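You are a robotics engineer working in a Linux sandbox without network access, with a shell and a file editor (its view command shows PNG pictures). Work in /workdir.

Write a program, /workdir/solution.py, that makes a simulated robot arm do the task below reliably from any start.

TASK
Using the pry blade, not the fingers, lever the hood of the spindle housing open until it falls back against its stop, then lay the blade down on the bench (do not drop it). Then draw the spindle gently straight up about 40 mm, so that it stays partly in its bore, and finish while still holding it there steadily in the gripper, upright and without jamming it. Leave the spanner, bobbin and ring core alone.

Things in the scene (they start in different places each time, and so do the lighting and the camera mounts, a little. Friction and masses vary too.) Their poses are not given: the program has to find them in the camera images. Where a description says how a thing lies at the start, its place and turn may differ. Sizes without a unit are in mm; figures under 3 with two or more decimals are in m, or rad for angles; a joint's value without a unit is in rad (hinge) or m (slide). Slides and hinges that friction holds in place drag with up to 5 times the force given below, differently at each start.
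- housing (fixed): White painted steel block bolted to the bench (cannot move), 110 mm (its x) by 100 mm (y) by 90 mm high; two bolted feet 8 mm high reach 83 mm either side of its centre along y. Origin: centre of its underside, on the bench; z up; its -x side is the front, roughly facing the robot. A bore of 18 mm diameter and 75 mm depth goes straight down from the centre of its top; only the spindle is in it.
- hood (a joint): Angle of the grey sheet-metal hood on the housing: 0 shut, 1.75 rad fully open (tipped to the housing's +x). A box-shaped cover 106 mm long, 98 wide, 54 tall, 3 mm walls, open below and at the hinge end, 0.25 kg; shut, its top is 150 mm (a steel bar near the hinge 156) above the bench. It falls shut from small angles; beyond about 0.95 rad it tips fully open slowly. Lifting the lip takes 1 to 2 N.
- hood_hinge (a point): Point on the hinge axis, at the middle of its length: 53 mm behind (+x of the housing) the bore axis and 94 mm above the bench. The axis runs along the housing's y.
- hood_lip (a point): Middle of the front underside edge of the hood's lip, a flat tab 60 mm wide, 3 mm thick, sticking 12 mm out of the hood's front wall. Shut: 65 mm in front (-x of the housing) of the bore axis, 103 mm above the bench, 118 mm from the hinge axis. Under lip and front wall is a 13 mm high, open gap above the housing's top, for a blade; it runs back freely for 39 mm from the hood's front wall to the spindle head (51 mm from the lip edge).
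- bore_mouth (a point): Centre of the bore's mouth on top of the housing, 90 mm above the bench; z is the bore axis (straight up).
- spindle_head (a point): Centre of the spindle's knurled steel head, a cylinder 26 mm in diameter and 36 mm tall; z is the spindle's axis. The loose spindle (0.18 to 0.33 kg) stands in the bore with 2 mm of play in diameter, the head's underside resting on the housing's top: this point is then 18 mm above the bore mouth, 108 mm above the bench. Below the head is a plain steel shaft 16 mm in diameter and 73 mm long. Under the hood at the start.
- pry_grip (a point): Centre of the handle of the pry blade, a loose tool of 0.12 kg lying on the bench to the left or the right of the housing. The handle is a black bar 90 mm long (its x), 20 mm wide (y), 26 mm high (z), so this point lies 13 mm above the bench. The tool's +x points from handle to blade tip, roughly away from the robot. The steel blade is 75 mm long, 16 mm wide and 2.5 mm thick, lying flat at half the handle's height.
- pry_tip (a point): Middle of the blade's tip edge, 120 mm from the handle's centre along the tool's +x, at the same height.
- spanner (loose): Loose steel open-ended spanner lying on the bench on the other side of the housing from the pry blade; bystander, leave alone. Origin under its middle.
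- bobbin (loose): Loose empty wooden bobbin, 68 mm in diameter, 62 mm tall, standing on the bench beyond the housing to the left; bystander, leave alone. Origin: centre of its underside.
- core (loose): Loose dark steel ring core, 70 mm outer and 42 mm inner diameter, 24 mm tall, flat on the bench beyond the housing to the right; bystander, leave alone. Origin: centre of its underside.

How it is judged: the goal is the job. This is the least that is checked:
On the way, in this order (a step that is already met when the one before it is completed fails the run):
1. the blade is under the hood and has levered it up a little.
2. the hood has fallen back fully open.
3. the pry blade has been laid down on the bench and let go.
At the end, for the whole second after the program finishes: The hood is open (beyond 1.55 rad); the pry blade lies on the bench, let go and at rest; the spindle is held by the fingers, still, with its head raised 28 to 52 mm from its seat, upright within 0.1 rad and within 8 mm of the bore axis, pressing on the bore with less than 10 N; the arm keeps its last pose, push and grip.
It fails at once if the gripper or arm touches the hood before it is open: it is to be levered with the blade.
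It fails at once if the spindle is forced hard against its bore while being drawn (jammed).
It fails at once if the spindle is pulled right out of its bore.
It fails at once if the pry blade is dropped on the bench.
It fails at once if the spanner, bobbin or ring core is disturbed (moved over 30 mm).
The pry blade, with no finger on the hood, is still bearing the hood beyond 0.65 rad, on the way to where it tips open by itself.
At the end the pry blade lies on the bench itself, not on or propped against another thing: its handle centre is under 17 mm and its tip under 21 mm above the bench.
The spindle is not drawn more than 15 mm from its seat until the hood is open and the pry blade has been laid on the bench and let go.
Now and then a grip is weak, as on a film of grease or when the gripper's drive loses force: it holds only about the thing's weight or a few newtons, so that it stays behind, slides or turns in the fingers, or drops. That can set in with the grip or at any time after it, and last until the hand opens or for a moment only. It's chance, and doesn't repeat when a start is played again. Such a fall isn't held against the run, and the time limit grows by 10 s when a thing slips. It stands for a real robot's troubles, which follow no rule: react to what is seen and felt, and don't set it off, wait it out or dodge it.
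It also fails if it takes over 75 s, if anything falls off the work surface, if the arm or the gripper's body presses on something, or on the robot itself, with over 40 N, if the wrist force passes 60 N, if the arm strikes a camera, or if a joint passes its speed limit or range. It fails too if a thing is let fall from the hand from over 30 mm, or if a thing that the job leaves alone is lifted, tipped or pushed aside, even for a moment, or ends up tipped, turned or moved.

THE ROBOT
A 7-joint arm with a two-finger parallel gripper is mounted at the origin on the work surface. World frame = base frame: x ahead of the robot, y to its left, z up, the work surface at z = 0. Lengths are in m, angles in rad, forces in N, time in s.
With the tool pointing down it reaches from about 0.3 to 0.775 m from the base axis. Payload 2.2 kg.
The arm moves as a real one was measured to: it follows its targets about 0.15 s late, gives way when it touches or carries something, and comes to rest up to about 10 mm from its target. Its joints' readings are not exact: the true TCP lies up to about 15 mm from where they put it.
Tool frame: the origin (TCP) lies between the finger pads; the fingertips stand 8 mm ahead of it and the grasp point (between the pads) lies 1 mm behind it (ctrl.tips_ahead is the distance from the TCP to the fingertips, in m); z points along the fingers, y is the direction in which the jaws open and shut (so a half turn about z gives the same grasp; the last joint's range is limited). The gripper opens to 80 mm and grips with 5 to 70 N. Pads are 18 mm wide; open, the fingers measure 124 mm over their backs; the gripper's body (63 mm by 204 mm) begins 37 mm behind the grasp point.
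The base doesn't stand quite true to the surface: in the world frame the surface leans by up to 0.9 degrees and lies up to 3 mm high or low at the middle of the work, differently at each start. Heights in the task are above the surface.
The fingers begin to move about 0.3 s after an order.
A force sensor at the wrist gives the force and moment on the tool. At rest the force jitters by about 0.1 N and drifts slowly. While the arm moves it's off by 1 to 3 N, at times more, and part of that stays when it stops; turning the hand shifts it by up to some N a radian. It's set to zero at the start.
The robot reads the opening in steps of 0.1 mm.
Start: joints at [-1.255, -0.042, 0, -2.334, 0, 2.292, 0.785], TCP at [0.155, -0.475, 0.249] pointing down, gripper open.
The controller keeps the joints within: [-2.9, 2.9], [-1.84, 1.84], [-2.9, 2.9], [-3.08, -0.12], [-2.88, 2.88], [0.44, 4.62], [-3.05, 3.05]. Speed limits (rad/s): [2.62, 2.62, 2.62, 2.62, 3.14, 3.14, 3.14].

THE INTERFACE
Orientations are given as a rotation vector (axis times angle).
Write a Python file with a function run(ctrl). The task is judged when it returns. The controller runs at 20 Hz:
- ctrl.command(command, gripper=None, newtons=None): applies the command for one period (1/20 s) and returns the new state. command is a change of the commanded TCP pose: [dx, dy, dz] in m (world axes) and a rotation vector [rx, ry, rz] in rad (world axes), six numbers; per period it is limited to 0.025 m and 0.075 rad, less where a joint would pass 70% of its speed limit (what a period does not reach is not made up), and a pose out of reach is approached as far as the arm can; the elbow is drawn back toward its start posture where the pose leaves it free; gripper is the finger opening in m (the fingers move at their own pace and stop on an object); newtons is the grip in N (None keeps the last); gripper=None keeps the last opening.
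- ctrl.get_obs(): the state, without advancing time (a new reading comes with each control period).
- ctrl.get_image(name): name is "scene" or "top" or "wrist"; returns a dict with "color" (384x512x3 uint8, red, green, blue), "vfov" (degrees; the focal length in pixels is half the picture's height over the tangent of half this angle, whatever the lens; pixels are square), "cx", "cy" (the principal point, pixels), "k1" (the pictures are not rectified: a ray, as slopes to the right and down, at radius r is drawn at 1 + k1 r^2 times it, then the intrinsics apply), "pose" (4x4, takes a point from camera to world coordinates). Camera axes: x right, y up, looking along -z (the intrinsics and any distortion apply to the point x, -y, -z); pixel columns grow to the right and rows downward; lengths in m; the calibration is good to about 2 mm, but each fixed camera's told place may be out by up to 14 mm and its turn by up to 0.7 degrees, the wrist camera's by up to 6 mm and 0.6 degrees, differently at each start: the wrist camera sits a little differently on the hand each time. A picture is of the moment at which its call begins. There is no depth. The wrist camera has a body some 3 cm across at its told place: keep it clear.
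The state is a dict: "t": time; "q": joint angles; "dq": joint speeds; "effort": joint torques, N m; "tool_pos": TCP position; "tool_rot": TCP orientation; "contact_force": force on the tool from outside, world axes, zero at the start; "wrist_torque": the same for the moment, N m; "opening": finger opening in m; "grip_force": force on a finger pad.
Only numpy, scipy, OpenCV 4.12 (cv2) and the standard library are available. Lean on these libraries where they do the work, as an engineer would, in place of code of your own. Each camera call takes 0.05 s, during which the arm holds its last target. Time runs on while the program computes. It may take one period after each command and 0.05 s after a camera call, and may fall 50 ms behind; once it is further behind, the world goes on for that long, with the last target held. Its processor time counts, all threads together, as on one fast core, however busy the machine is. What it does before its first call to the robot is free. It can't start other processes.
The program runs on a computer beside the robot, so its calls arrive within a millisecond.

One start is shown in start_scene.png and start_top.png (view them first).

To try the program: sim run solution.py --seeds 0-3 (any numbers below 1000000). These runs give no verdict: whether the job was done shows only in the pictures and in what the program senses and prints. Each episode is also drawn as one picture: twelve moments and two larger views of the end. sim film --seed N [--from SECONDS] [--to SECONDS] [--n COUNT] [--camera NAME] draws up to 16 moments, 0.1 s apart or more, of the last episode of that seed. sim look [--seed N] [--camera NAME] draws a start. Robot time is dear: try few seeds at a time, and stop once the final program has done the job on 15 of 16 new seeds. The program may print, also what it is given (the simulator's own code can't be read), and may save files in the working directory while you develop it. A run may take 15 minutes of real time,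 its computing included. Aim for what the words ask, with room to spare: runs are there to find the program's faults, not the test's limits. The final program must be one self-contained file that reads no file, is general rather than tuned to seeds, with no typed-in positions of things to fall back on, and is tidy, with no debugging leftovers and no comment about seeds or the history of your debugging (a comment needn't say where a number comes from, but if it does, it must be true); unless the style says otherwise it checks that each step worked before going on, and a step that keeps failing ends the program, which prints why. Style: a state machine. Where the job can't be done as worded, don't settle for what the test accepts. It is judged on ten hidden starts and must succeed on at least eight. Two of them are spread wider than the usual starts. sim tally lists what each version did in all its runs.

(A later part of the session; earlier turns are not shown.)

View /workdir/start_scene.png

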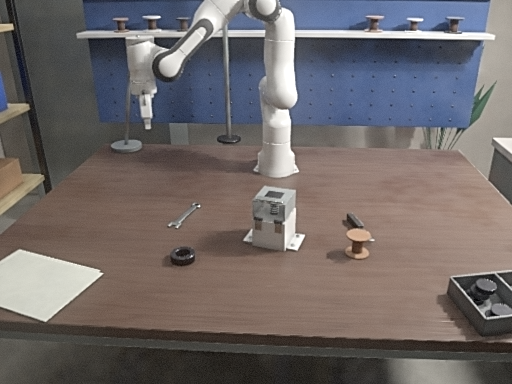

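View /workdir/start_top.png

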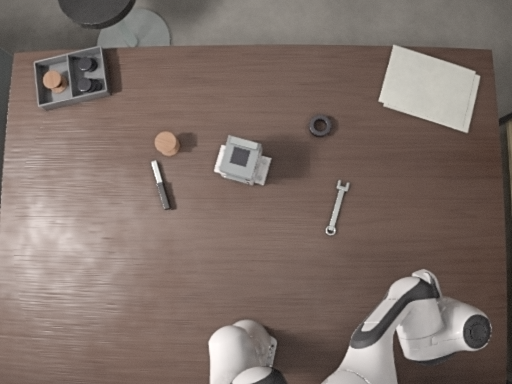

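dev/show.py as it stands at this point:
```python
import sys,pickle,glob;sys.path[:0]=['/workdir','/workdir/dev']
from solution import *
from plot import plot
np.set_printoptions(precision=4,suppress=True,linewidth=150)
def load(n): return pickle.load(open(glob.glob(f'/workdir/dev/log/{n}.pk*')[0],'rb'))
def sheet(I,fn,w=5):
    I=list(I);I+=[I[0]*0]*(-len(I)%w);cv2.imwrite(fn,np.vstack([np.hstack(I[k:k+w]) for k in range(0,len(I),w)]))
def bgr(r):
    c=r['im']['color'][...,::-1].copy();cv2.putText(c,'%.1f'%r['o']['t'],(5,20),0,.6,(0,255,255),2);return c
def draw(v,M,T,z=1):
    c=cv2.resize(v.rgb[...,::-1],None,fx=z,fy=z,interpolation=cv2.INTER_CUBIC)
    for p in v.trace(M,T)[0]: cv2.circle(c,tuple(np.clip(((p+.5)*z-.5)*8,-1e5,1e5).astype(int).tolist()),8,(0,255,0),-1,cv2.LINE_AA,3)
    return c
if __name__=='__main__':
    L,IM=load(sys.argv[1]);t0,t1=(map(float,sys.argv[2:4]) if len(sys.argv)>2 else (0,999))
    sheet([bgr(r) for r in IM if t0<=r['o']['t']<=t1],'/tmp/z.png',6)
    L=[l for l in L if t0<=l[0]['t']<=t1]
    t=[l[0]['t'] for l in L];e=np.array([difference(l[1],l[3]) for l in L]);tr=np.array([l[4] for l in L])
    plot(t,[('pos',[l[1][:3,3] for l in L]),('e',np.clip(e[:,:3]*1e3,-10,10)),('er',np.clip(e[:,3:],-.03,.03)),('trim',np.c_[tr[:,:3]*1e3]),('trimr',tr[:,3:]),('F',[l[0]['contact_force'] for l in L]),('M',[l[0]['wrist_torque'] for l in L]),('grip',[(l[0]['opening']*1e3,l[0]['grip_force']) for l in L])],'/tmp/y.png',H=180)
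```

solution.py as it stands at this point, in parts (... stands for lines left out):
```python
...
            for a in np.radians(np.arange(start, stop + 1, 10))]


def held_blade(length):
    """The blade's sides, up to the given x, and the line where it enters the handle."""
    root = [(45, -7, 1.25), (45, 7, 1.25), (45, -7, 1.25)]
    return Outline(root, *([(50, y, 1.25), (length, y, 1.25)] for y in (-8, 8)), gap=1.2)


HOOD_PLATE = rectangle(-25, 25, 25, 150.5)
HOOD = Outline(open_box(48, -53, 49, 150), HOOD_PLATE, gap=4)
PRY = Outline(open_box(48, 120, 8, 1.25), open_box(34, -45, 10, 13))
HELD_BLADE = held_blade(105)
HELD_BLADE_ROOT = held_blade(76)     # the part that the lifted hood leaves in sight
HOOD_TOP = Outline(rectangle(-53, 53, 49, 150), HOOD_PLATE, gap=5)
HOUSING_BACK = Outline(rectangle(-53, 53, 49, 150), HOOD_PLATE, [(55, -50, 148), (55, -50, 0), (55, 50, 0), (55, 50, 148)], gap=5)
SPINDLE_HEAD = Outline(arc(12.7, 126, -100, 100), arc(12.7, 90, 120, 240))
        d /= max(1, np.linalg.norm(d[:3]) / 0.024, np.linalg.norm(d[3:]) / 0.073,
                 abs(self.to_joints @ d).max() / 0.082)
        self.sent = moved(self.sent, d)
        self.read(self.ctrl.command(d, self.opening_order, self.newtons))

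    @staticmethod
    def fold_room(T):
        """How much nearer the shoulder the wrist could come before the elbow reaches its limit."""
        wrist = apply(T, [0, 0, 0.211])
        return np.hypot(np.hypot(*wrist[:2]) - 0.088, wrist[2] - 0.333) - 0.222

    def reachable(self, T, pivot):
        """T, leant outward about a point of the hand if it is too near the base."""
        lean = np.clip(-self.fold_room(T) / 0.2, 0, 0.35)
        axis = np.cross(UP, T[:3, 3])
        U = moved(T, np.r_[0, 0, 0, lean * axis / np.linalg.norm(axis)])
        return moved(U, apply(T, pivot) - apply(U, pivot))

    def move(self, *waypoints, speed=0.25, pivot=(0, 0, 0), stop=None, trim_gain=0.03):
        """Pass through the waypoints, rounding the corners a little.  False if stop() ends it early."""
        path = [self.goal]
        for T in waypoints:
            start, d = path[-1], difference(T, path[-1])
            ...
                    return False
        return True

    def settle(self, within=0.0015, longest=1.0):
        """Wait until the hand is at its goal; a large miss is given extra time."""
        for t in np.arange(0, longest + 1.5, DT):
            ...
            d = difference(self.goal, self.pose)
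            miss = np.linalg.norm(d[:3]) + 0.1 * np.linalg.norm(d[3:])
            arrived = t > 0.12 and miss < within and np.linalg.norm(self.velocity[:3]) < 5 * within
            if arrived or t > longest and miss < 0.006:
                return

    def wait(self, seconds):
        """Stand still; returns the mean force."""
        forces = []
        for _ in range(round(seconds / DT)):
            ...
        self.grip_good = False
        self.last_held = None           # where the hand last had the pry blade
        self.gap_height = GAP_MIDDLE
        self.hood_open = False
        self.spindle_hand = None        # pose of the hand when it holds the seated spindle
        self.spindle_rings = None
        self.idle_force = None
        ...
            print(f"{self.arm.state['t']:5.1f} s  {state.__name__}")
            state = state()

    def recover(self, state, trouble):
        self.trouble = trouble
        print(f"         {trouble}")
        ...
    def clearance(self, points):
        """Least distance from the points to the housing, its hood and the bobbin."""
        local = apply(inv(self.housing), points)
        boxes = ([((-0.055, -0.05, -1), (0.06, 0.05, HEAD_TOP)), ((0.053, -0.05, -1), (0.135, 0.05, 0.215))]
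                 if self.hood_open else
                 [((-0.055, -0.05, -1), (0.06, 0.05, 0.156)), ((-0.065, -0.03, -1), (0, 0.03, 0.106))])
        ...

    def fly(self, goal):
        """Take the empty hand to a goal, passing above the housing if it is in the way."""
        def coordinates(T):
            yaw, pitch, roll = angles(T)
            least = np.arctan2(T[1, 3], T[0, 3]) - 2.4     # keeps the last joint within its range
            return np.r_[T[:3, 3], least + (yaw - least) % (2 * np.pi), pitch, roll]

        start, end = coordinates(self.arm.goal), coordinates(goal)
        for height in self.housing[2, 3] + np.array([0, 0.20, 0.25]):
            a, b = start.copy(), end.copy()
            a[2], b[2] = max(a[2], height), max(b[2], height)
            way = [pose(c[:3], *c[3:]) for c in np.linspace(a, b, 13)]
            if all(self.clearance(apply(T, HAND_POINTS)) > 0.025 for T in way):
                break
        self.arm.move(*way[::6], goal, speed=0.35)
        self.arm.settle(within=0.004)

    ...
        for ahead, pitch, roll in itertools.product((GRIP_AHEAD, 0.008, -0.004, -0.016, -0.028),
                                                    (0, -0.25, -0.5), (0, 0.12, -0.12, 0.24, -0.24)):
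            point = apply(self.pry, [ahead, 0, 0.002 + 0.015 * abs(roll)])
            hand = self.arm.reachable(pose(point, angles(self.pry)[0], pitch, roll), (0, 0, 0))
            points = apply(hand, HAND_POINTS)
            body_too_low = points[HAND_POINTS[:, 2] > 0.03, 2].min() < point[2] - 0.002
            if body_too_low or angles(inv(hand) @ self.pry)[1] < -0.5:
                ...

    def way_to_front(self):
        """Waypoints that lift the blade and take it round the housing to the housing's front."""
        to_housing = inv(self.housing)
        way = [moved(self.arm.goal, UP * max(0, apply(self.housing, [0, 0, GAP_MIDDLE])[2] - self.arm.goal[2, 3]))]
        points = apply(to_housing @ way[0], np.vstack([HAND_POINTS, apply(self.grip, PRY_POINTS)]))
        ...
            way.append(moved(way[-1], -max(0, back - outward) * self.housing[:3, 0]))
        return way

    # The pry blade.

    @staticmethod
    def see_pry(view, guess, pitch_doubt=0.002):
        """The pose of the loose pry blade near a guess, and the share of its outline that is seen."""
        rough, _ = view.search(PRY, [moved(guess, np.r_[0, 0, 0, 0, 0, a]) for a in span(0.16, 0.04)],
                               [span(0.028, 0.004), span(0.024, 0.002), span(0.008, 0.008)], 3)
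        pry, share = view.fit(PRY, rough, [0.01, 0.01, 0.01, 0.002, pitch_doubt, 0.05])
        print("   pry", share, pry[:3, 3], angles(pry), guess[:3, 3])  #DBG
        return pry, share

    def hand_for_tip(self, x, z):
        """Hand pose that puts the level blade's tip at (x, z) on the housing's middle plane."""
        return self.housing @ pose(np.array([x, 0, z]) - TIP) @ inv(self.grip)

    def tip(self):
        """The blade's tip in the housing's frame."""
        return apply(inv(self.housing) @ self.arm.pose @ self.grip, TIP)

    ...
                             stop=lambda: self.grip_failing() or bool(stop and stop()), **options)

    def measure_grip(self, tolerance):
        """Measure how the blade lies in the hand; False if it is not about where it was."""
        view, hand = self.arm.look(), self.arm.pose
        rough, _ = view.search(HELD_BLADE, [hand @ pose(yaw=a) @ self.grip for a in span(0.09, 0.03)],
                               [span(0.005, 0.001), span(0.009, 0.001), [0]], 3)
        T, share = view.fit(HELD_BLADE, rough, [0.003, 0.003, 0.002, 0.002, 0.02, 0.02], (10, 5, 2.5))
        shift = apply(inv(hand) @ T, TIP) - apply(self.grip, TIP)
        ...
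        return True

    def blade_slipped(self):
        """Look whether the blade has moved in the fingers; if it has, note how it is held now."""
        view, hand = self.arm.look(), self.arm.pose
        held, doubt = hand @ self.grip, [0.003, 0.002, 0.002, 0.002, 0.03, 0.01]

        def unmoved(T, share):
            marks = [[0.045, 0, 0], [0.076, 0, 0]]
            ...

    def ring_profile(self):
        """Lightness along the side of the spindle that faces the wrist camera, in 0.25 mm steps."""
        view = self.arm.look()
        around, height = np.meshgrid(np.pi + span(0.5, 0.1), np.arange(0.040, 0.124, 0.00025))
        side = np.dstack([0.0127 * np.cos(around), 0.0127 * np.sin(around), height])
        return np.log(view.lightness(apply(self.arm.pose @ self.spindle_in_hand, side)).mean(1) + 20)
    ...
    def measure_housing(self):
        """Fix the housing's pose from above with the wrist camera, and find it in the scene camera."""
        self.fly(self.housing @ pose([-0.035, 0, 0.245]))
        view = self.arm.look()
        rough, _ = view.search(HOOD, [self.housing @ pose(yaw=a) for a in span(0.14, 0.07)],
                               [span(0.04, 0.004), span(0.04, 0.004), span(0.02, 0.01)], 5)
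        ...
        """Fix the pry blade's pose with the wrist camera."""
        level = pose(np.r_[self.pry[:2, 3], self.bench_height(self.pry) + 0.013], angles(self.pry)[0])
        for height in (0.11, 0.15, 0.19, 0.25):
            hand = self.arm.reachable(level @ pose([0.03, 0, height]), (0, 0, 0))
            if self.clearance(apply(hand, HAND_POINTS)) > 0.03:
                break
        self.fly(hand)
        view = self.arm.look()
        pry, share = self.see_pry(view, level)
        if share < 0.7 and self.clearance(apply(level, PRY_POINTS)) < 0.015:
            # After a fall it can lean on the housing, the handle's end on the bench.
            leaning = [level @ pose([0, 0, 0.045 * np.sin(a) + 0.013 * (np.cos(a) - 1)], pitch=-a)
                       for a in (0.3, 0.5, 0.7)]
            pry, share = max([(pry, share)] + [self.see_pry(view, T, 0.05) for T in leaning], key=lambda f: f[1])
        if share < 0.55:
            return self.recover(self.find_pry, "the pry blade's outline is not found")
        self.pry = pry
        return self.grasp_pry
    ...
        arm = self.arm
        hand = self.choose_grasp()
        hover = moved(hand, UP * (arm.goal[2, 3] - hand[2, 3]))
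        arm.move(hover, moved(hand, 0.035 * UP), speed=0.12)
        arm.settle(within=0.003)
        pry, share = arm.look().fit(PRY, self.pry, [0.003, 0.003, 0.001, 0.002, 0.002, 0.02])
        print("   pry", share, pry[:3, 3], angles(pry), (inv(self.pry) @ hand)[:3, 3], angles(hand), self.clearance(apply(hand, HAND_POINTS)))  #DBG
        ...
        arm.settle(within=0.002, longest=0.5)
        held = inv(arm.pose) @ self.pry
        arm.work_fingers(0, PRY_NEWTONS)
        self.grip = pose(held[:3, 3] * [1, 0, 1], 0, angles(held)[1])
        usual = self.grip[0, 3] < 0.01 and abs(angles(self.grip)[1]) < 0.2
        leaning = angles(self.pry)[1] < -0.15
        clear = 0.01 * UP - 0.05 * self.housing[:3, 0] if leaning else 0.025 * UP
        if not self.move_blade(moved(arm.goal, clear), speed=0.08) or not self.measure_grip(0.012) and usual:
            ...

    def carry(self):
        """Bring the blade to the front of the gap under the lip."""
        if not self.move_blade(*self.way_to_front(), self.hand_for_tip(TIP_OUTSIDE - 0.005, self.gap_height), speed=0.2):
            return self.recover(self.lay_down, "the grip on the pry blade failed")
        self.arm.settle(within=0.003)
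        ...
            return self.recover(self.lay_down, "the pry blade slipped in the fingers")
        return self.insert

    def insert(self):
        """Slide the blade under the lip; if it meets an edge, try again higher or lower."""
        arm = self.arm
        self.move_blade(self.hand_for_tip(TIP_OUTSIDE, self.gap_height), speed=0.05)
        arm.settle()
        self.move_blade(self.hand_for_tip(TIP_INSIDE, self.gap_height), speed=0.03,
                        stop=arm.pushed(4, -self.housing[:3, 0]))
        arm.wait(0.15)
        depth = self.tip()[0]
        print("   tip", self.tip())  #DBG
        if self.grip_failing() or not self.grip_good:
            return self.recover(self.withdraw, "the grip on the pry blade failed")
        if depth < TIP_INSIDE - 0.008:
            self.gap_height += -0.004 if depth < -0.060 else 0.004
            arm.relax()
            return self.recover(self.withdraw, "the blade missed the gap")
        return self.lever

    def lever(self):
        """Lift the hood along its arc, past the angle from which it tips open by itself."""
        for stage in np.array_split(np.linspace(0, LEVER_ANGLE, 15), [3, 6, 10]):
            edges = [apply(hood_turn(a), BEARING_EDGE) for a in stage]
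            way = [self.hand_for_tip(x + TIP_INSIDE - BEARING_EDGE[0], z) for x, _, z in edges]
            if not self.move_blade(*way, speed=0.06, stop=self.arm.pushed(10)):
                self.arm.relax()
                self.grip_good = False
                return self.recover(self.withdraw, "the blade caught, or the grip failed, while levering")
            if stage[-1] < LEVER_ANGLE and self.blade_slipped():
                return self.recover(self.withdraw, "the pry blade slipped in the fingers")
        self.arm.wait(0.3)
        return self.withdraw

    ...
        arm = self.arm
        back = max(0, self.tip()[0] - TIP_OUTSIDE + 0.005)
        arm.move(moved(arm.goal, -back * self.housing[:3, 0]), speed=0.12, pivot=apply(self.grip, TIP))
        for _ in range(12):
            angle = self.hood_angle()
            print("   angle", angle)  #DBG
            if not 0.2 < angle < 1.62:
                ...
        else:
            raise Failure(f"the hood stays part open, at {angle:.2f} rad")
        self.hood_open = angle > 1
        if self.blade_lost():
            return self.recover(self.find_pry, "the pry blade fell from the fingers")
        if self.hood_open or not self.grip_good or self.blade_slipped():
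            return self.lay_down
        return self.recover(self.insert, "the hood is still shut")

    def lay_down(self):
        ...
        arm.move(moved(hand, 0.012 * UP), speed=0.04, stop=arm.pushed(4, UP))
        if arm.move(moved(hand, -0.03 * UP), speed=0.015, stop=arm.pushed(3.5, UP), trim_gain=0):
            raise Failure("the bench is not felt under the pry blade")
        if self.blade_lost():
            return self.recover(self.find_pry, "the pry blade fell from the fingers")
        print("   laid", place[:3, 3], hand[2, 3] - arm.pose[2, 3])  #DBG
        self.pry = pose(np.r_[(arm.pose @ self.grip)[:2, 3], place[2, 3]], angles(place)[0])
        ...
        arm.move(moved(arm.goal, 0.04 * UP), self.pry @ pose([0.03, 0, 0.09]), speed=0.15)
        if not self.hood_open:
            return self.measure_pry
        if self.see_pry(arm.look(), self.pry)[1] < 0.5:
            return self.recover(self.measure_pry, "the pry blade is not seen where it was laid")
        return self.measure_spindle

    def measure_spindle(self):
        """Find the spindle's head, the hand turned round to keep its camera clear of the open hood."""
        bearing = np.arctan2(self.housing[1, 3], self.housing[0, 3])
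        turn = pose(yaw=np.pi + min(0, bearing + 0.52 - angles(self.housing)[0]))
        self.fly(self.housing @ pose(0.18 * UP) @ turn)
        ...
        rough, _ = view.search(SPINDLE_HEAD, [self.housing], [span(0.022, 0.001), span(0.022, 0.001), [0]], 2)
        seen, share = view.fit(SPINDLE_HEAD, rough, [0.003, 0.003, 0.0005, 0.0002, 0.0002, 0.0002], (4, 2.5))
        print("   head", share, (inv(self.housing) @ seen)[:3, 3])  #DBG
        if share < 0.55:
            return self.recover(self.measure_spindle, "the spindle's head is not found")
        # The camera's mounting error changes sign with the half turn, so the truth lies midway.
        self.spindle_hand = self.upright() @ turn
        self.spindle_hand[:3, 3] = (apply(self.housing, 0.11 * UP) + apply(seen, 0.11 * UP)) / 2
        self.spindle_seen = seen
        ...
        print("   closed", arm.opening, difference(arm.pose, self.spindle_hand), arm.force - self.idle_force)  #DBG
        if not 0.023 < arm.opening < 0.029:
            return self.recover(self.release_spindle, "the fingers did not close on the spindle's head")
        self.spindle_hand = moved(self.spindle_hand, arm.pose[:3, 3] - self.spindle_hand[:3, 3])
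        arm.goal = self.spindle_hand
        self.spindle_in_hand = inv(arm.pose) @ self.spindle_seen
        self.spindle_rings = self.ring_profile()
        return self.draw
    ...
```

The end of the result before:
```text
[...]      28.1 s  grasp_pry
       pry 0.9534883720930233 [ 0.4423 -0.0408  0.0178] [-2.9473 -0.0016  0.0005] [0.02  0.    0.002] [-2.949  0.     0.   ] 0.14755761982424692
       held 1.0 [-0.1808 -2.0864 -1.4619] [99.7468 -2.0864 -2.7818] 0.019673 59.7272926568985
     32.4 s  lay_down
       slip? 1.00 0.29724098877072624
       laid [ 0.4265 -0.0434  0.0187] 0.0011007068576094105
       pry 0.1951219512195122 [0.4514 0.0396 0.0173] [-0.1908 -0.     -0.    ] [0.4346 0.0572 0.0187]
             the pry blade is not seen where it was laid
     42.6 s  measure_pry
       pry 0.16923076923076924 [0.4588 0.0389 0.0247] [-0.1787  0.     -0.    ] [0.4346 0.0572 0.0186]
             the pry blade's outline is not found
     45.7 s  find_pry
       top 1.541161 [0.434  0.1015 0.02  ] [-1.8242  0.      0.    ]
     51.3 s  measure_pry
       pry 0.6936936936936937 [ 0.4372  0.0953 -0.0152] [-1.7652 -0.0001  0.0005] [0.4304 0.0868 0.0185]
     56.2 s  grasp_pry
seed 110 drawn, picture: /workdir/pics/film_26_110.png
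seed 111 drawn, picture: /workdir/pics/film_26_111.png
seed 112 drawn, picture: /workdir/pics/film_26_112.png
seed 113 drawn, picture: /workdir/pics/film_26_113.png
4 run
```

```bash
cd /workdir; ls dev/log; python3 - <<'E'
import sys;sys.path.insert(0,'/workdir/dev')
from show import *
O=[]
L,IM=load(21);O+=[bgr(r) for r in IM if 5<r['o']['t']<8.9]+[bgr(IM[-2]),bgr(IM[-1])]
for l in L:
    if 8<l[0]['t']<10.5:print('%.2f'%l[0]['t'],'%.1f'%l[0]['grip_force'],'%.1f'%(l[0]['opening']*1e3),end=' | ')
L,IM=load(19);O+=[bgr(r) for r in IM if 20<r['o']['t']<29]
L,IM=load(20);O+=[bgr(r) for r in IM if 30<r['o']['t']<36.5]
sheet(O,'/tmp/z.png',4)
E
sim film --seed 113 --from 31 --to 58.3 --n 16 --camera top;sim film --seed 110 --from 38 --to 41 --n 8 --camera top
```

View /tmp/z.png

View /workdir/pics/film_26_113.png

View /workdir/pics/film_26_110.png

```text
0.pk_217
1.pk_cac
10.pk_15e
11.pk_139
12.pk_488
13.pk_139
14.pk_b6c
15.pk_156
16.pk_15e
17.pk_b6c
18.pk_679
19.pk_b5e
2.pk_d8d
20.pk_70e
21.pk_1f9
3.pk_239
4.pk_3a0
5.pk_b6c
6.pk_e7c
7.pk_9a3
8.pk_679
9.pk_156
8.01 0.0 52.0 | 8.06 0.0 52.0 | 8.11 0.0 52.0 | 8.16 0.0 52.0 | 8.21 0.0 52.0 | 8.26 1.5 52.0 | 8.31 1.1 52.0 | 8.36 0.4 52.0 | 8.41 0.2 52.0 | 8.46 0.0 52.0 | 8.51 0.0 52.0 | 8.56 0.0 52.0 | 8.61 0.0 52.0 | 8.66 0.0 49.9 | 8.71 0.0 45.8 | 8.76 0.0 41.2 | 8.81 0.0 36.3 | 8.86 0.1 31.3 | 8.91 0.1 26.4 | 8.96 54.8 22.1 | 9.01 54.6 22.0 | 9.06 54.7 22.0 | 9.11 0.1 20.3 | 9.16 14.6 19.9 | 9.21 8.5 20.0 | 9.26 8.0 20.0 | 9.31 7.9 20.0 | 9.36 7.9 20.0 | 9.41 7.9 20.0 | 9.46 7.9 20.0 | 9.51 7.9 20.0 | 9.56 7.9 20.0 | 9.61 7.9 20.0 | 9.66 7.9 20.0 | 9.71 7.9 20.0 | 9.76 0.1 22.1 | 9.81 0.1 26.2 | 9.86 0.0 30.8 | 9.91 0.0 35.6 | 9.96 0.0 40.6 | 10.01 0.0 45.6 | 10.06 0.0 49.6 | 10.11 0.0 51.2 | 10.16 0.0 51.7 | 10.21 0.0 51.9 | 10.26 0.0 52.0 | 10.31 0.0 52.0 | 10.36 0.0 52.0 | 10.41 0.0 52.0 | 10.46 0.0 52.0 | picture: /workdir/pics/part_1_113.png
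picture: /workdir/pics/part_2_110.png
```

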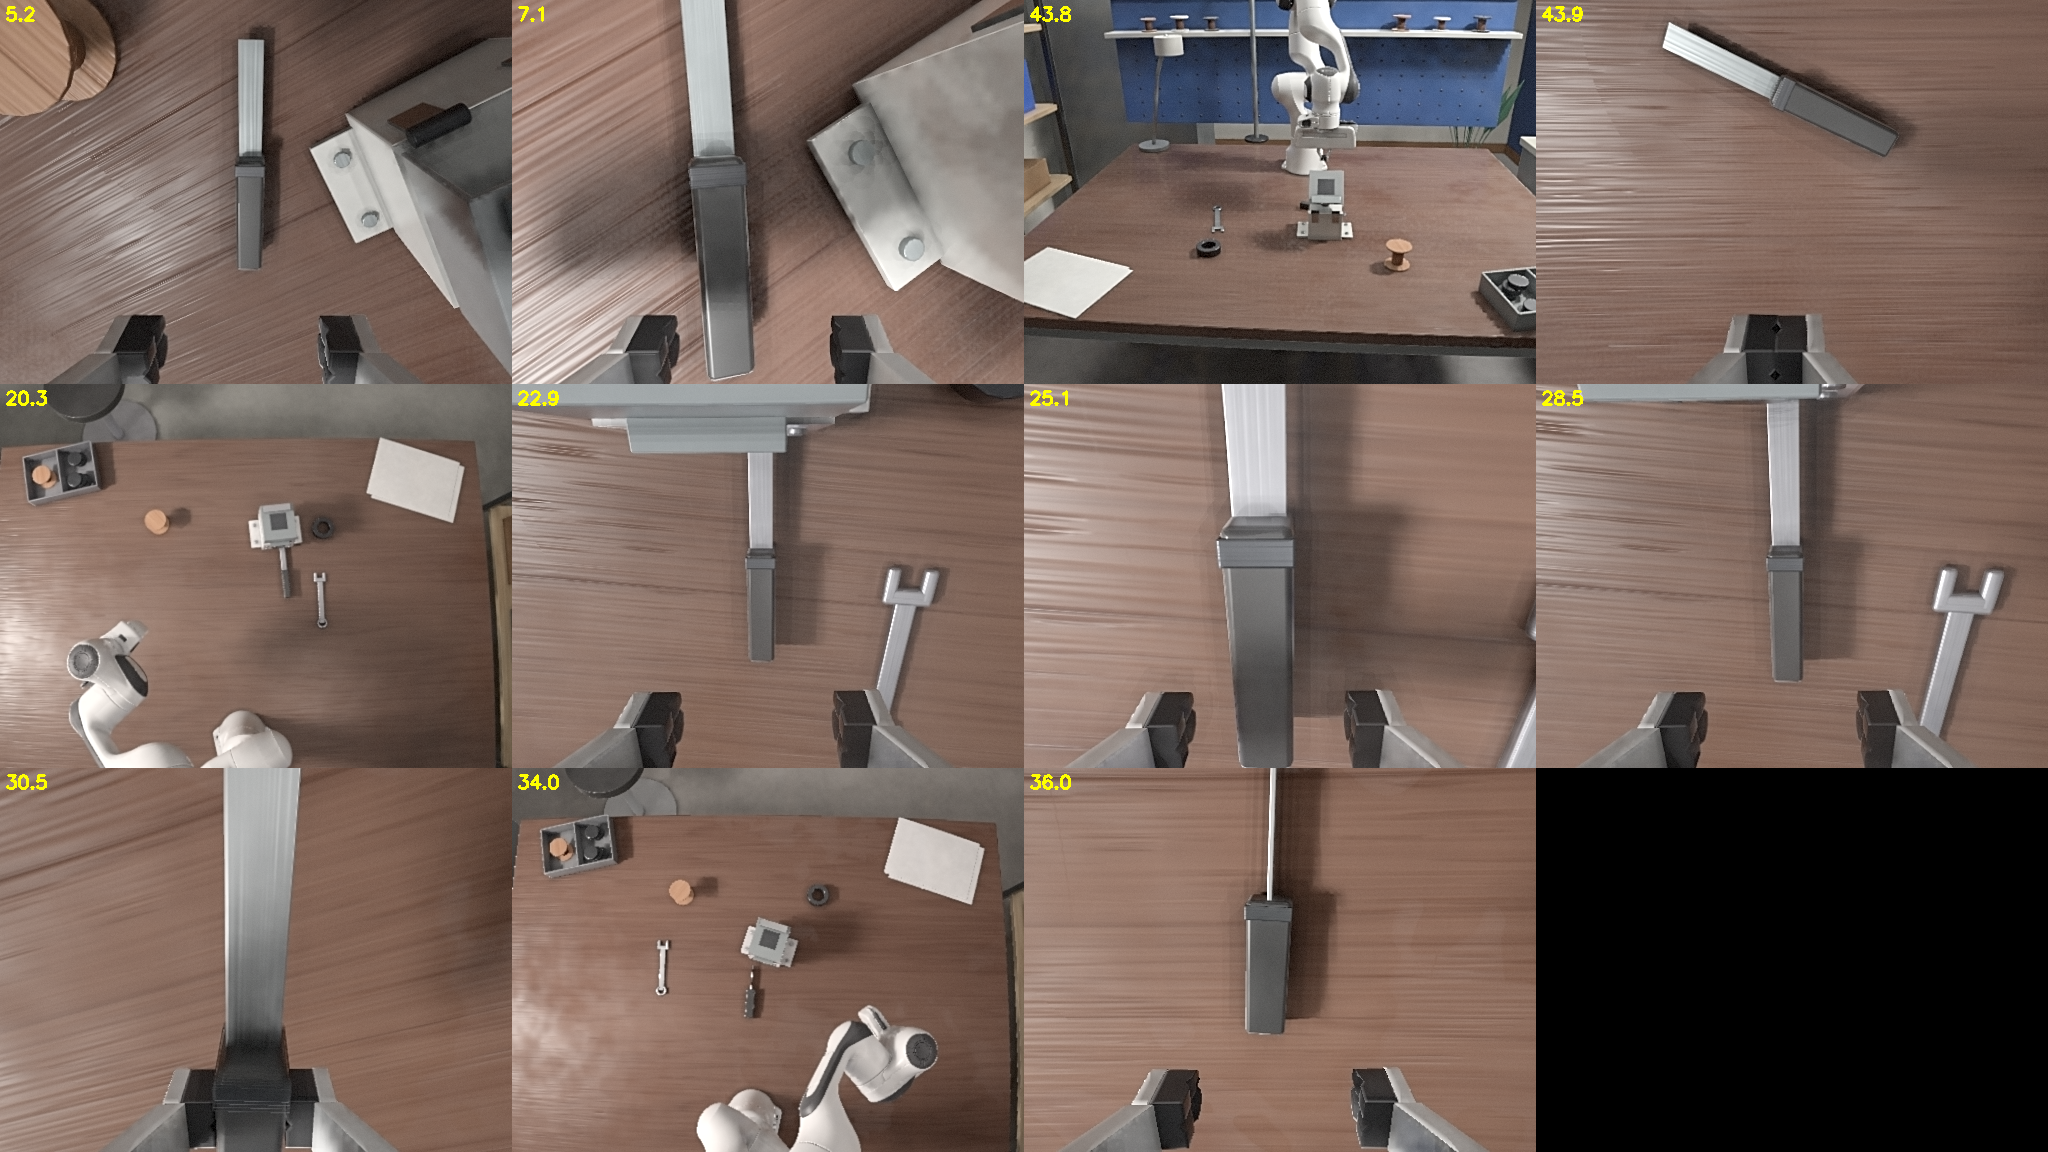

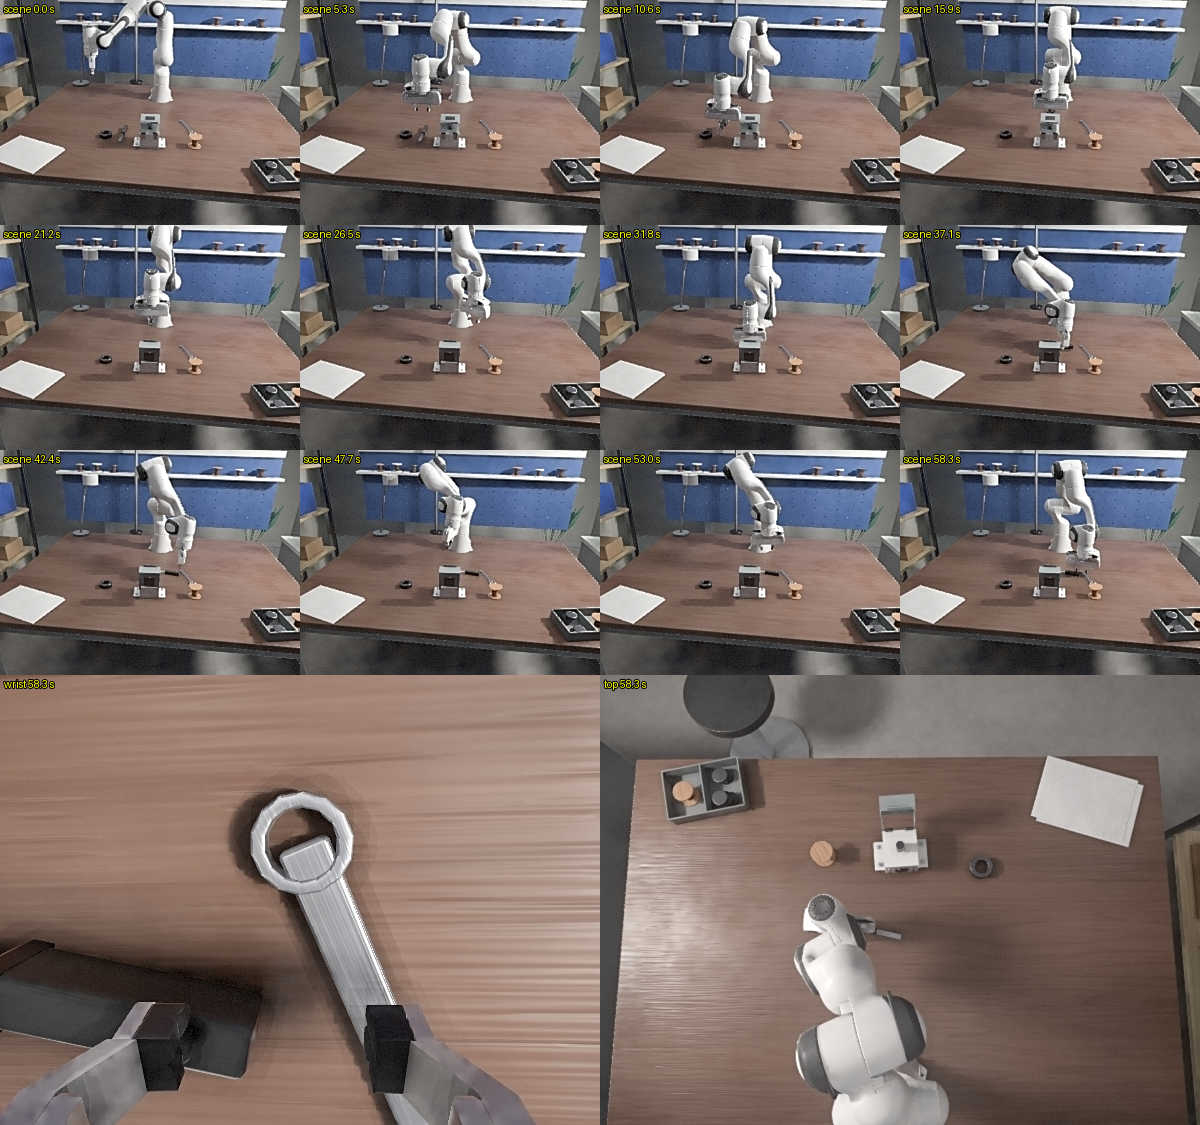

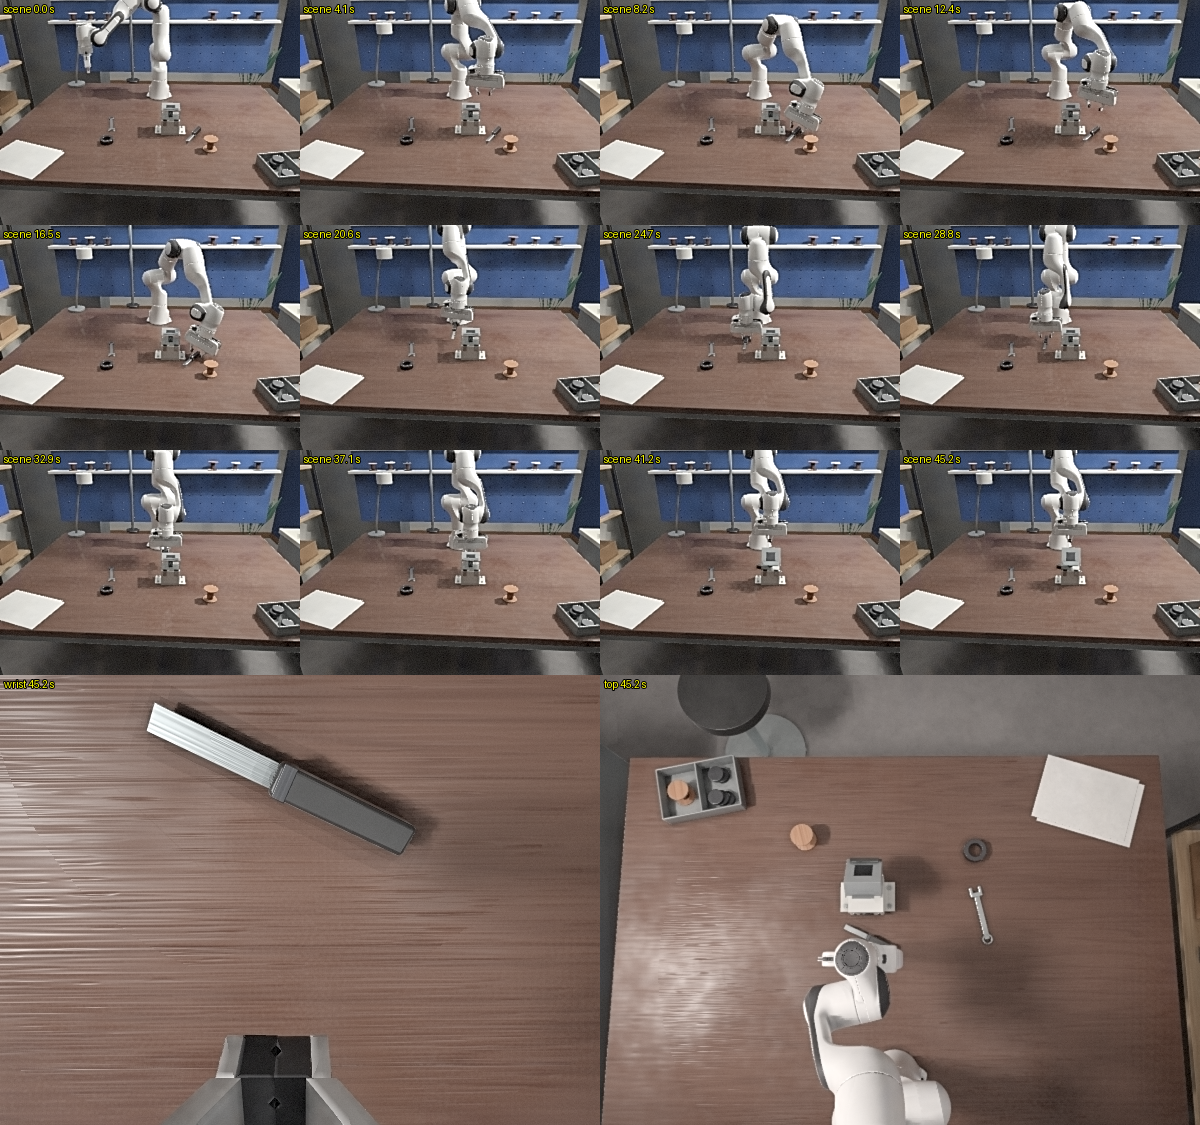

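```bash
cd /workdir; python3 - <<'E'
exec(open('dev/ed.py').read())
def between(x,y,new):
    global s
    a=s.index(x);b=s.index(y,a);s=s[:a]+new+s[b:]
# outlines
between('def held_blade','HOOD_PLATE = rect','''def blade_sides(length):
    return [[(50, y, 1.25), (length, y, 1.25)] for y in (-8, 8)]


BLADE_ROOT = [(45, -7, 1.25), (45, 7, 1.25), (45, -7, 1.25)]     # traced twice, for weight
''')
between('PRY = Outline','HOOD_TOP =','''PRY = Outline(open_box(48, 120, 8, 1.25), open_box(32, -45, 10, 13), BLADE_ROOT)
PRY_ON_SIDE = Outline(open_box(48, 120, 1.25, 8), open_box(32, -45, 13, 10), [(45, -13, 0), (45, 13, 0)])
HELD_BLADE = Outline(BLADE_ROOT, *blade_sides(105), gap=1.2)
HELD_BLADE_ROOT = Outline(BLADE_ROOT, *blade_sides(76), gap=1.2)  # what the lifted hood leaves in sight
''')
# arm
between('    @staticmethod\n    def fold_room','    def settle','''    @staticmethod
    def coordinates(T):
        """Place and angles of a hand pose, the yaw unwrapped to lie in the last joint's range."""
        yaw, pitch, roll = angles(T)
        bearing = np.arctan2(T[1, 3], T[0, 3])
        turn = (yaw - bearing + 2.356) % (2 * np.pi) - 2.356
        return np.r_[T[:3, 3], bearing + np.clip(turn, -2.1, 3.67), pitch, roll]

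    @staticmethod
    def reachable(T, pivot=(0, 0, 0)):
        """T, leant outward about a point of the hand if the elbow cannot fold far enough for it."""
        wrist = apply(T, 0.211 * UP)
        from_shoulder = np.hypot(np.hypot(*wrist[:2]) - 0.088, wrist[2] - 0.333)
        lean = np.clip((0.222 - from_shoulder) / 0.2, 0, 0.35)
        axis = np.cross(UP, T[:3, 3])
        U = moved(T, np.r_[0, 0, 0, lean * axis / np.linalg.norm(axis)])
        return moved(U, apply(T, pivot) - apply(U, pivot))

    def move(self, *waypoints, speed=0.25, pivot=(0, 0, 0), stop=None, trim_gain=0.03):
        """Pass through the waypoints, rounding the corners a little.  False if stop() ends it early."""
        path = [self.coordinates(self.goal)]
        for end in map(self.coordinates, waypoints):
            d = end - path[-1]
            n = int(max(np.linalg.norm(d[:3]) / speed, np.linalg.norm(d[3:]) / 1.3) / DT) + 1
            path += list(np.linspace(path[-1], end, n + 1)[1:])
        ramp = 4 if speed < 0.1 else 8
        path = np.pad(path, ((ramp - 2, ramp - 1), (0, 0)), mode="edge")
        for i in range(len(path) - ramp + 1):
            c = path[i:i + ramp].mean(0)
            start, d = self.goal, difference(self.reachable(pose(c[:3], *c[3:]), pivot), self.goal)
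            n = int((abs(self.to_joints @ d) / self.JOINT_SPEED).max() / DT) + 1
            for k in range(n):
                self.step(moved(start, d * (k + 1) / n), trim_gain)
                if stop and stop():
                    return False
        return True

''')
rep('''            if arrived or t > longest and miss < 0.006:
                return
''','''            if arrived or t > longest and miss < 0.006:
                return
        if miss > 0.012:
            raise Failure("the arm does not reach its goal")
''')
rep('''        self.read(self.ctrl.command(d, self.opening_order, self.newtons))
''','''        self.read(self.ctrl.command(d, self.opening_order, self.newtons))
        if np.linalg.norm(self.force) > 40:
            self.ctrl.command(np.r_[0.01 * self.force / np.linalg.norm(self.force), 0, 0, 0])
            raise Failure("the hand has run into something")
''')
s=s.replace(", (0, 0, 0))\n",")\n")
between('        def coordinates(T):','        for height in self.housing[2, 3] +','''        start, end = Arm.coordinates(self.arm.goal), Arm.coordinates(goal)
''')
rep("self.arm.move(*way[::6], goal, speed=0.35)","self.arm.move(way[0], way[-1], goal, speed=0.35)")
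between('        bearing = np.arctan2(self.housing[1, 3]','        view = self.arm.look()\n        rough, _ = view.search(SPINDLE','''        self.fly(self.housing @ pose(0.18 * UP, np.pi))
''')
rep("self.upright() @ turn","self.upright() @ pose(yaw=np.pi)")
rep('''        self.spindle_hand = moved(self.spindle_hand, arm.pose[:3, 3] - self.spindle_hand[:3, 3])
        arm.goal = self.spindle_hand
''','''        self.spindle_hand = arm.goal = moved(arm.goal, arm.pose[:3, 3] - arm.goal[:3, 3])
''')
# hood angle state
rep("        self.hood_open = False\n","        self.hood = 0.0                 # the hood's angle\n        self.on_side = False            # after a fall the pry blade may lie with its blade upright\n")
rep('''    def recover(self''','''    @property
    def hood_open(self):
        return self.hood > 1.62

    def recover(self''')
between('        boxes = ([','        gaps =','''        if self.hood_open:
            boxes = [((-0.055, -0.05, -1), (0.06, 0.05, HEAD_TOP)), ((0.053, -0.05, -1), (0.135, 0.05, 0.215))]
        elif self.hood > 0:
            boxes = [((-0.065, -0.05, -1), (0.135, 0.05, 0.215))]
        else:
            boxes = [((-0.055, -0.05, -1), (0.06, 0.05, 0.156)), ((-0.065, -0.03, -1), (0, 0.03, 0.106))]
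''')
between('        to_housing = inv(self.housing)','    # The pry blade.','''        way = [moved(self.arm.goal, UP * max(0, apply(self.housing, GAP_MIDDLE * UP)[2] - self.arm.goal[2, 3]))]
        hand, carried = inv(self.housing) @ way[0], np.vstack([HAND_POINTS, apply(self.grip, PRY_POINTS)])
        points = apply(hand, carried)
        beside = points[points[:, 0] > TIP_OUTSIDE]
        side = np.sign(hand[1, 3])
        outward = np.clip(0.075 - (side * beside[:, 1]).min(), 0, 0.05) if len(beside) else 0
        back = hand[0, 3] + np.linalg.norm(carried[:, :2], axis=1).max() - TIP_OUTSIDE - 0.005
        if back > 0:
            way.append(moved(way[-1], side * outward * self.housing[:3, 1] - min(back, outward) * self.housing[:3, 0]))
            way.append(moved(way[-1], -max(0, back - outward) * self.housing[:3, 0]))
        return way

''')
between('    @staticmethod\n    def see_pry','    def hand_for_tip','''    @staticmethod
    def see_pry(view, guess, outline, pitch_doubt=0.002):
        """The pose of the loose pry blade near a guess, and the share of its outline that is seen."""
        rough, _ = view.search(outline, [moved(guess, np.r_[0, 0, 0, 0, 0, a]) for a in span(0.16, 0.04)],
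                               [span(0.045, 0.003), span(0.024, 0.002), [0]], 3)
        pry, share = view.fit(outline, rough, [0.01, 0.01, 0.0012, 0.002, pitch_doubt, 0.05], (10, 6, 4, 2.5))
        print("   pry", share, pry[:3, 3], angles(pry), guess[:3, 3])  #DBG
        return pry, share if abs(pry[2, 3] - guess[2, 3]) < 0.012 else 0.0

    def entry_height(self):
        """Height at which the blade's middle passes under the lip."""
        if self.hood > 0:
            return apply(hood_turn(self.hood), BEARING_EDGE)[2] - (0.018 if self.on_side else 0.012)
        return HOUSING_TOP - 0.003 if self.on_side else self.gap_height

''')
rep('''        """Measure how the blade lies in the hand; False if it is not about where it was."""
''','''        """Measure how the blade lies in the hand; False if it is not about where it was."""
        if self.on_side:    # seen edge-on, the blade cannot be measured
            return True
''')
rep('''if it has, note how it is held now."""
''','''if it has, note how it is held now."""
        if self.on_side:
            return False
''')
between('        pry, share = self.see_pry(view, level)','        if share < 0.55:\n            return self.recover(self.find_pry','''        pry, share = self.see_pry(view, level, PRY)
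        if share < 0.75:
            # After a fall it can lie on its side, or lean on the housing with the handle's end on the bench.
            fits = [(pry, share), self.see_pry(view, moved(level, -0.003 * UP), PRY_ON_SIDE)]
            if self.clearance(apply(level, PRY_POINTS)) < 0.02:
                for a in (0.3, 0.5, 0.7):
                    leaning = level @ pose([0, 0, 0.045 * np.sin(a) + 0.013 * (np.cos(a) - 1)], pitch=-a)
                    fits.append(self.see_pry(view, leaning, PRY, pitch_doubt=0.05))
            pry, share = max(fits, key=lambda fit: fit[1])
''')
rep('''        self.grip = pose(held[:3, 3] * [1, 0, 1], 0, angles(held)[1])
''','''        self.grip = pose(held[:3, 3] * [1, 0, 1], 0, angles(held)[1])
        self.on_side = arm.opening > 0.0245
''')
rep("usual = self.grip[0, 3] < 0.01 and abs(angles(self.grip)[1]) < 0.2","usual = self.grip[0, 3] < 0.022 and abs(angles(held)[1]) < 0.2 and abs(angles(held)[2]) < 0.08")
rep('''        arm.move(hover, moved(hand, 0.035 * UP), speed=0.12)
''','''        arm.move(hover, moved(hand, 0.035 * UP), speed=0.13)
''')
rep("self.hand_for_tip(TIP_OUTSIDE - 0.005, self.gap_height), speed=0.2)","self.hand_for_tip(TIP_OUTSIDE - 0.005, self.entry_height()), speed=0.2)")
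rep('''        if not self.move_blade(*self.way_to_front(), self.hand_for_tip(TIP_OUTSIDE - 0.005, self.entry_height()), speed=0.2):''','''        front = self.hand_for_tip(TIP_OUTSIDE - 0.005, self.entry_height())
        if not self.move_blade(*self.way_to_front(), front, speed=0.2):''')
between('    def insert(self)','            way = [self.hand_for_tip(x +','''    def insert(self):
        """Slide the blade under the lip; if it meets an edge, the next try is higher or lower."""
        arm, height, forward = self.arm, self.entry_height(), self.housing[:3, 0]
        inside = apply(hood_turn(self.hood), BEARING_EDGE)[0] + TIP_INSIDE - BEARING_EDGE[0]
        self.move_blade(self.hand_for_tip(TIP_OUTSIDE, height), speed=0.05)
        arm.settle()
        if self.on_side and self.hood == 0:
            # An upright blade is too tall for the gap: feel for the housing's face and raise the lip first.
            self.move_blade(self.hand_for_tip(inside, height), speed=0.015, stop=arm.pushed(3, -forward))
            face, height = self.tip()[0] - 0.002, HOUSING_TOP + 0.015
            arm.relax()
            self.move_blade(self.hand_for_tip(face, self.tip()[2]), self.hand_for_tip(face, height), speed=0.02)
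            arm.settle()
        self.move_blade(self.hand_for_tip(inside, height), speed=0.03, stop=arm.pushed(4, -forward))
        arm.wait(0.15)
        depth = self.tip()[0]
        print("   tip", self.tip())  #DBG
        if self.grip_failing() or not self.grip_good:
            return self.recover(self.withdraw, "the grip on the pry blade failed")
        if depth < inside - 0.008:
            self.gap_height += -0.004 if depth < -0.060 else 0.004
            arm.relax()
            return self.recover(self.withdraw, "the blade missed the gap")
        return self.lever

    def lever(self):
        """Lift the hood along its arc, past the angle from which it tips open by itself."""
        for stage in np.array_split(np.linspace(self.hood, LEVER_ANGLE, 15), [3, 6, 10]):
            edges = [apply(hood_turn(a), BEARING_EDGE) for a in stage]
''')
between('        for _ in range(12):\n            angle','        if self.blade_lost():\n            return self.recover(self.find_pry, "the pry blade fell from the fingers")\n        if self.hood_open or','''        seen = []
        for _ in range(15):
            seen.append(self.hood_angle())
            print("   angle", seen[-1])  #DBG
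            self.hood = seen[-1] if seen[-1] > 0.17 else 0.0
            if self.hood == 0 or self.hood_open or len(seen) > 3 and np.ptp(seen[-4:]) < 0.01:
                break
            arm.wait(0.25)
''')
rep('"the hood is still shut"','"the hood is not open yet"')
rep("if self.see_pry(arm.look(), self.pry)[1] < 0.5:","if self.see_pry(arm.look(), self.pry, PRY_ON_SIDE if self.on_side else PRY)[1] < 0.5:")
save()
E
cat > dev/t9.py <<'E'
import sys;sys.path.insert(0,'/workdir/dev')
from show import *
import time,io,contextlib
for n in range(1,22):
    L,IM=load(n)
    for r in IM:
        if r['n']=='wrist' and r['o']['opening']>.045 and r['pry'] is not None and r['housing'] is not None:
            rel=(inv(r['pry'])@r['hand'])[:3,3]
            if abs(rel[0]-.03)<.008 and rel[2]>.08 and abs(rel[1])<.01:
                j=Job.__new__(Job);j.housing=r['housing'];level=pose(np.r_[r['pry'][:2,3],j.bench_height(r['pry'])+.013],angles(r['pry'])[0]);v=View(r['im'])
                with contextlib.redirect_stdout(io.StringIO()):
                    t=time.time();a=j.see_pry(v,level,PRY);t=time.time()-t;b=j.see_pry(v,moved(level,-.003*UP),PRY_ON_SIDE)
                print(n,'%.1f'%r['o']['t'],'%.2f %.2f'%(a[1],b[1]),(max(a,b,key=lambda f:f[1])[0]-level)[:3,3]*1e3,'%.2f'%t)
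E
python3 dev/t9.py
```

```text
1 4.4 0.83 0.56 [-5.8568 -3.5941 -0.2505] 0.15
1 26.6 0.88 0.42 [ 0.2314 -1.796  -0.1414] 0.12
2 5.7 0.91 0.33 [-2.5076 -4.4762 -0.1743] 0.13
2 29.9 0.77 0.43 [ 1.657  -1.3353 -0.1474] 0.13
3 5.0 0.87 0.46 [ 1.9617 -2.176  -0.4772] 0.14
3 21.4 0.94 0.48 [ 5.4829 -1.5263 -1.5369] 0.12
3 45.2 0.88 0.42 [ 1.5577 -0.2676 -0.2558] 0.13
4 4.6 0.88 0.43 [ 0.5879 -2.8915  1.2861] 0.13
4 15.2 0.86 0.40 [-2.4543 -5.1638 -1.3098] 0.12
4 25.3 0.85 0.55 [-0.2928 -3.5017 -1.011 ] 0.13
4 37.9 0.77 0.52 [-1.1484 -5.2229 -0.9815] 0.12
4 60.0 0.79 0.33 [-0.0676 -2.569  -0.9032] 0.14
5 4.8 0.79 0.40 [ 1.2573  1.6946 -1.5497] 0.11
5 25.4 0.91 0.39 [ 0.4513 -1.3811 -1.8019] 0.14
6 4.7 0.97 0.50 [-2.7387 -1.0491 -1.6339] 0.10
6 14.8 0.86 0.55 [-2.7772 -2.1205 -1.3208] 0.15
6 35.0 0.93 0.35 [-0.6835 -1.9464 -3.2561] 0.14
7 5.4 0.97 0.44 [-6.6217 -1.9404 -2.1972] 0.16
7 28.1 0.86 0.33 [ 2.0823 -2.7992 -1.595 ] 0.13
8 5.0 0.78 0.32 [2.6394 6.9362 0.9778] 0.14
8 20.0 0.74 0.53 [15.5372 -6.8962 -0.7544] 0.12
8 39.3 0.94 0.57 [ 1.4781 -1.589   1.4365] 0.15
9 5.1 0.78 0.37 [-8.9095  1.5934 -0.5382] 0.14
9 24.8 0.73 0.37 [ 1.6648 -2.7226 -0.6693] 0.14
10 4.9 0.85 0.41 [-1.6762  3.7336  1.4802] 0.15
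10 25.6 0.78 0.54 [ 1.8706 -1.9358 -1.4898] 0.15
11 5.6 0.86 0.30 [ 2.395  -2.5328 -0.8607] 0.16
11 26.4 0.88 0.45 [ 1.8214 -1.4204 -0.6708] 0.15
12 4.8 0.74 0.47 [ 1.6888  5.839  -1.3577] 0.15
12 12.3 0.77 0.48 [ 1.2221  1.5482 -0.915 ] 0.14
12 33.8 0.81 0.35 [ 2.0499 -0.4877 -0.1058] 0.14
13 5.7 0.87 0.35 [ 2.343  -2.5536 -1.1687] 0.16
13 21.8 0.38 0.45 [25.1739 21.4201 -2.8057] 0.15
13 27.2 0.42 0.22 [21.1927 -1.5702  0.5238] 0.14
13 32.5 0.41 0.23 [20.1393 -4.0148  0.3324] 0.08
13 37.9 0.42 0.23 [19.2693 -3.237   0.3085] 0.08
14 4.7 0.82 0.44 [ 1.2341  1.7044 -1.5113] 0.09
14 16.4 0.83 0.54 [-0.3877 -0.1209 -1.6984] 0.08
14 36.1 0.91 0.38 [ 1.0952 -1.5927 -1.5855] 0.10
15 5.1 0.83 0.37 [-8.9524  1.5571 -0.6143] 0.12
15 22.2 0.74 0.41 [ 4.4492 -4.2835 -0.9316] 0.11
15 42.3 0.79 0.35 [ 8.133  -4.1613 -0.5931] 0.10
16 4.8 0.84 0.44 [-1.6704  3.7448  1.2961] 0.14
16 11.6 0.89 0.40 [ 0.524  -2.5176  0.9551] 0.10
16 28.8 0.78 0.48 [ 3.0327  1.6248 -0.3931] 0.10
16 44.4 0.75 0.44 [ 3.0143 -8.3166 -1.6407] 0.11
16 64.3 0.79 0.46 [ 2.7095 -1.9643 -1.8079] 0.13
17 4.7 0.80 0.41 [ 1.1644  1.7228 -1.2827] 0.13
18 5.1 0.77 0.32 [3.4832 6.7877 0.8264] 0.11
19 5.7 0.87 0.37 [-0.7359  4.342   0.097 ] 0.11
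19 22.9 0.81 0.39 [ 0.8528 -0.2083 -0.1734] 0.10
19 28.5 0.94 0.41 [11.817  -0.0418  0.3014] 0.14
19 39.3 0.97 0.43 [ 4.2867 -2.6312 -0.0439] 0.12
20 5.1 0.87 0.35 [-0.961  -3.2443 -0.3644] 0.13
20 18.7 0.87 0.36 [ 5.4535 -3.9353 -1.788 ] 0.14
20 25.3 0.85 0.40 [-1.6069 -5.6443 -3.2111] 0.11
20 36.0 0.27 0.86 [31.5912  5.6509 -3.3187] 0.13
20 40.3 0.33 0.84 [24.6597  5.6329 -2.3944] 0.12
21 5.2 0.85 0.68 [ 6.8397 -1.6266 -0.1135] 0.13
21 12.9 0.74 0.75 [ -7.8954 -10.6578  -1.9795] 0.10
21 27.2 0.87 0.40 [ 4.3917 -6.777  -1.0588] 0.11
```

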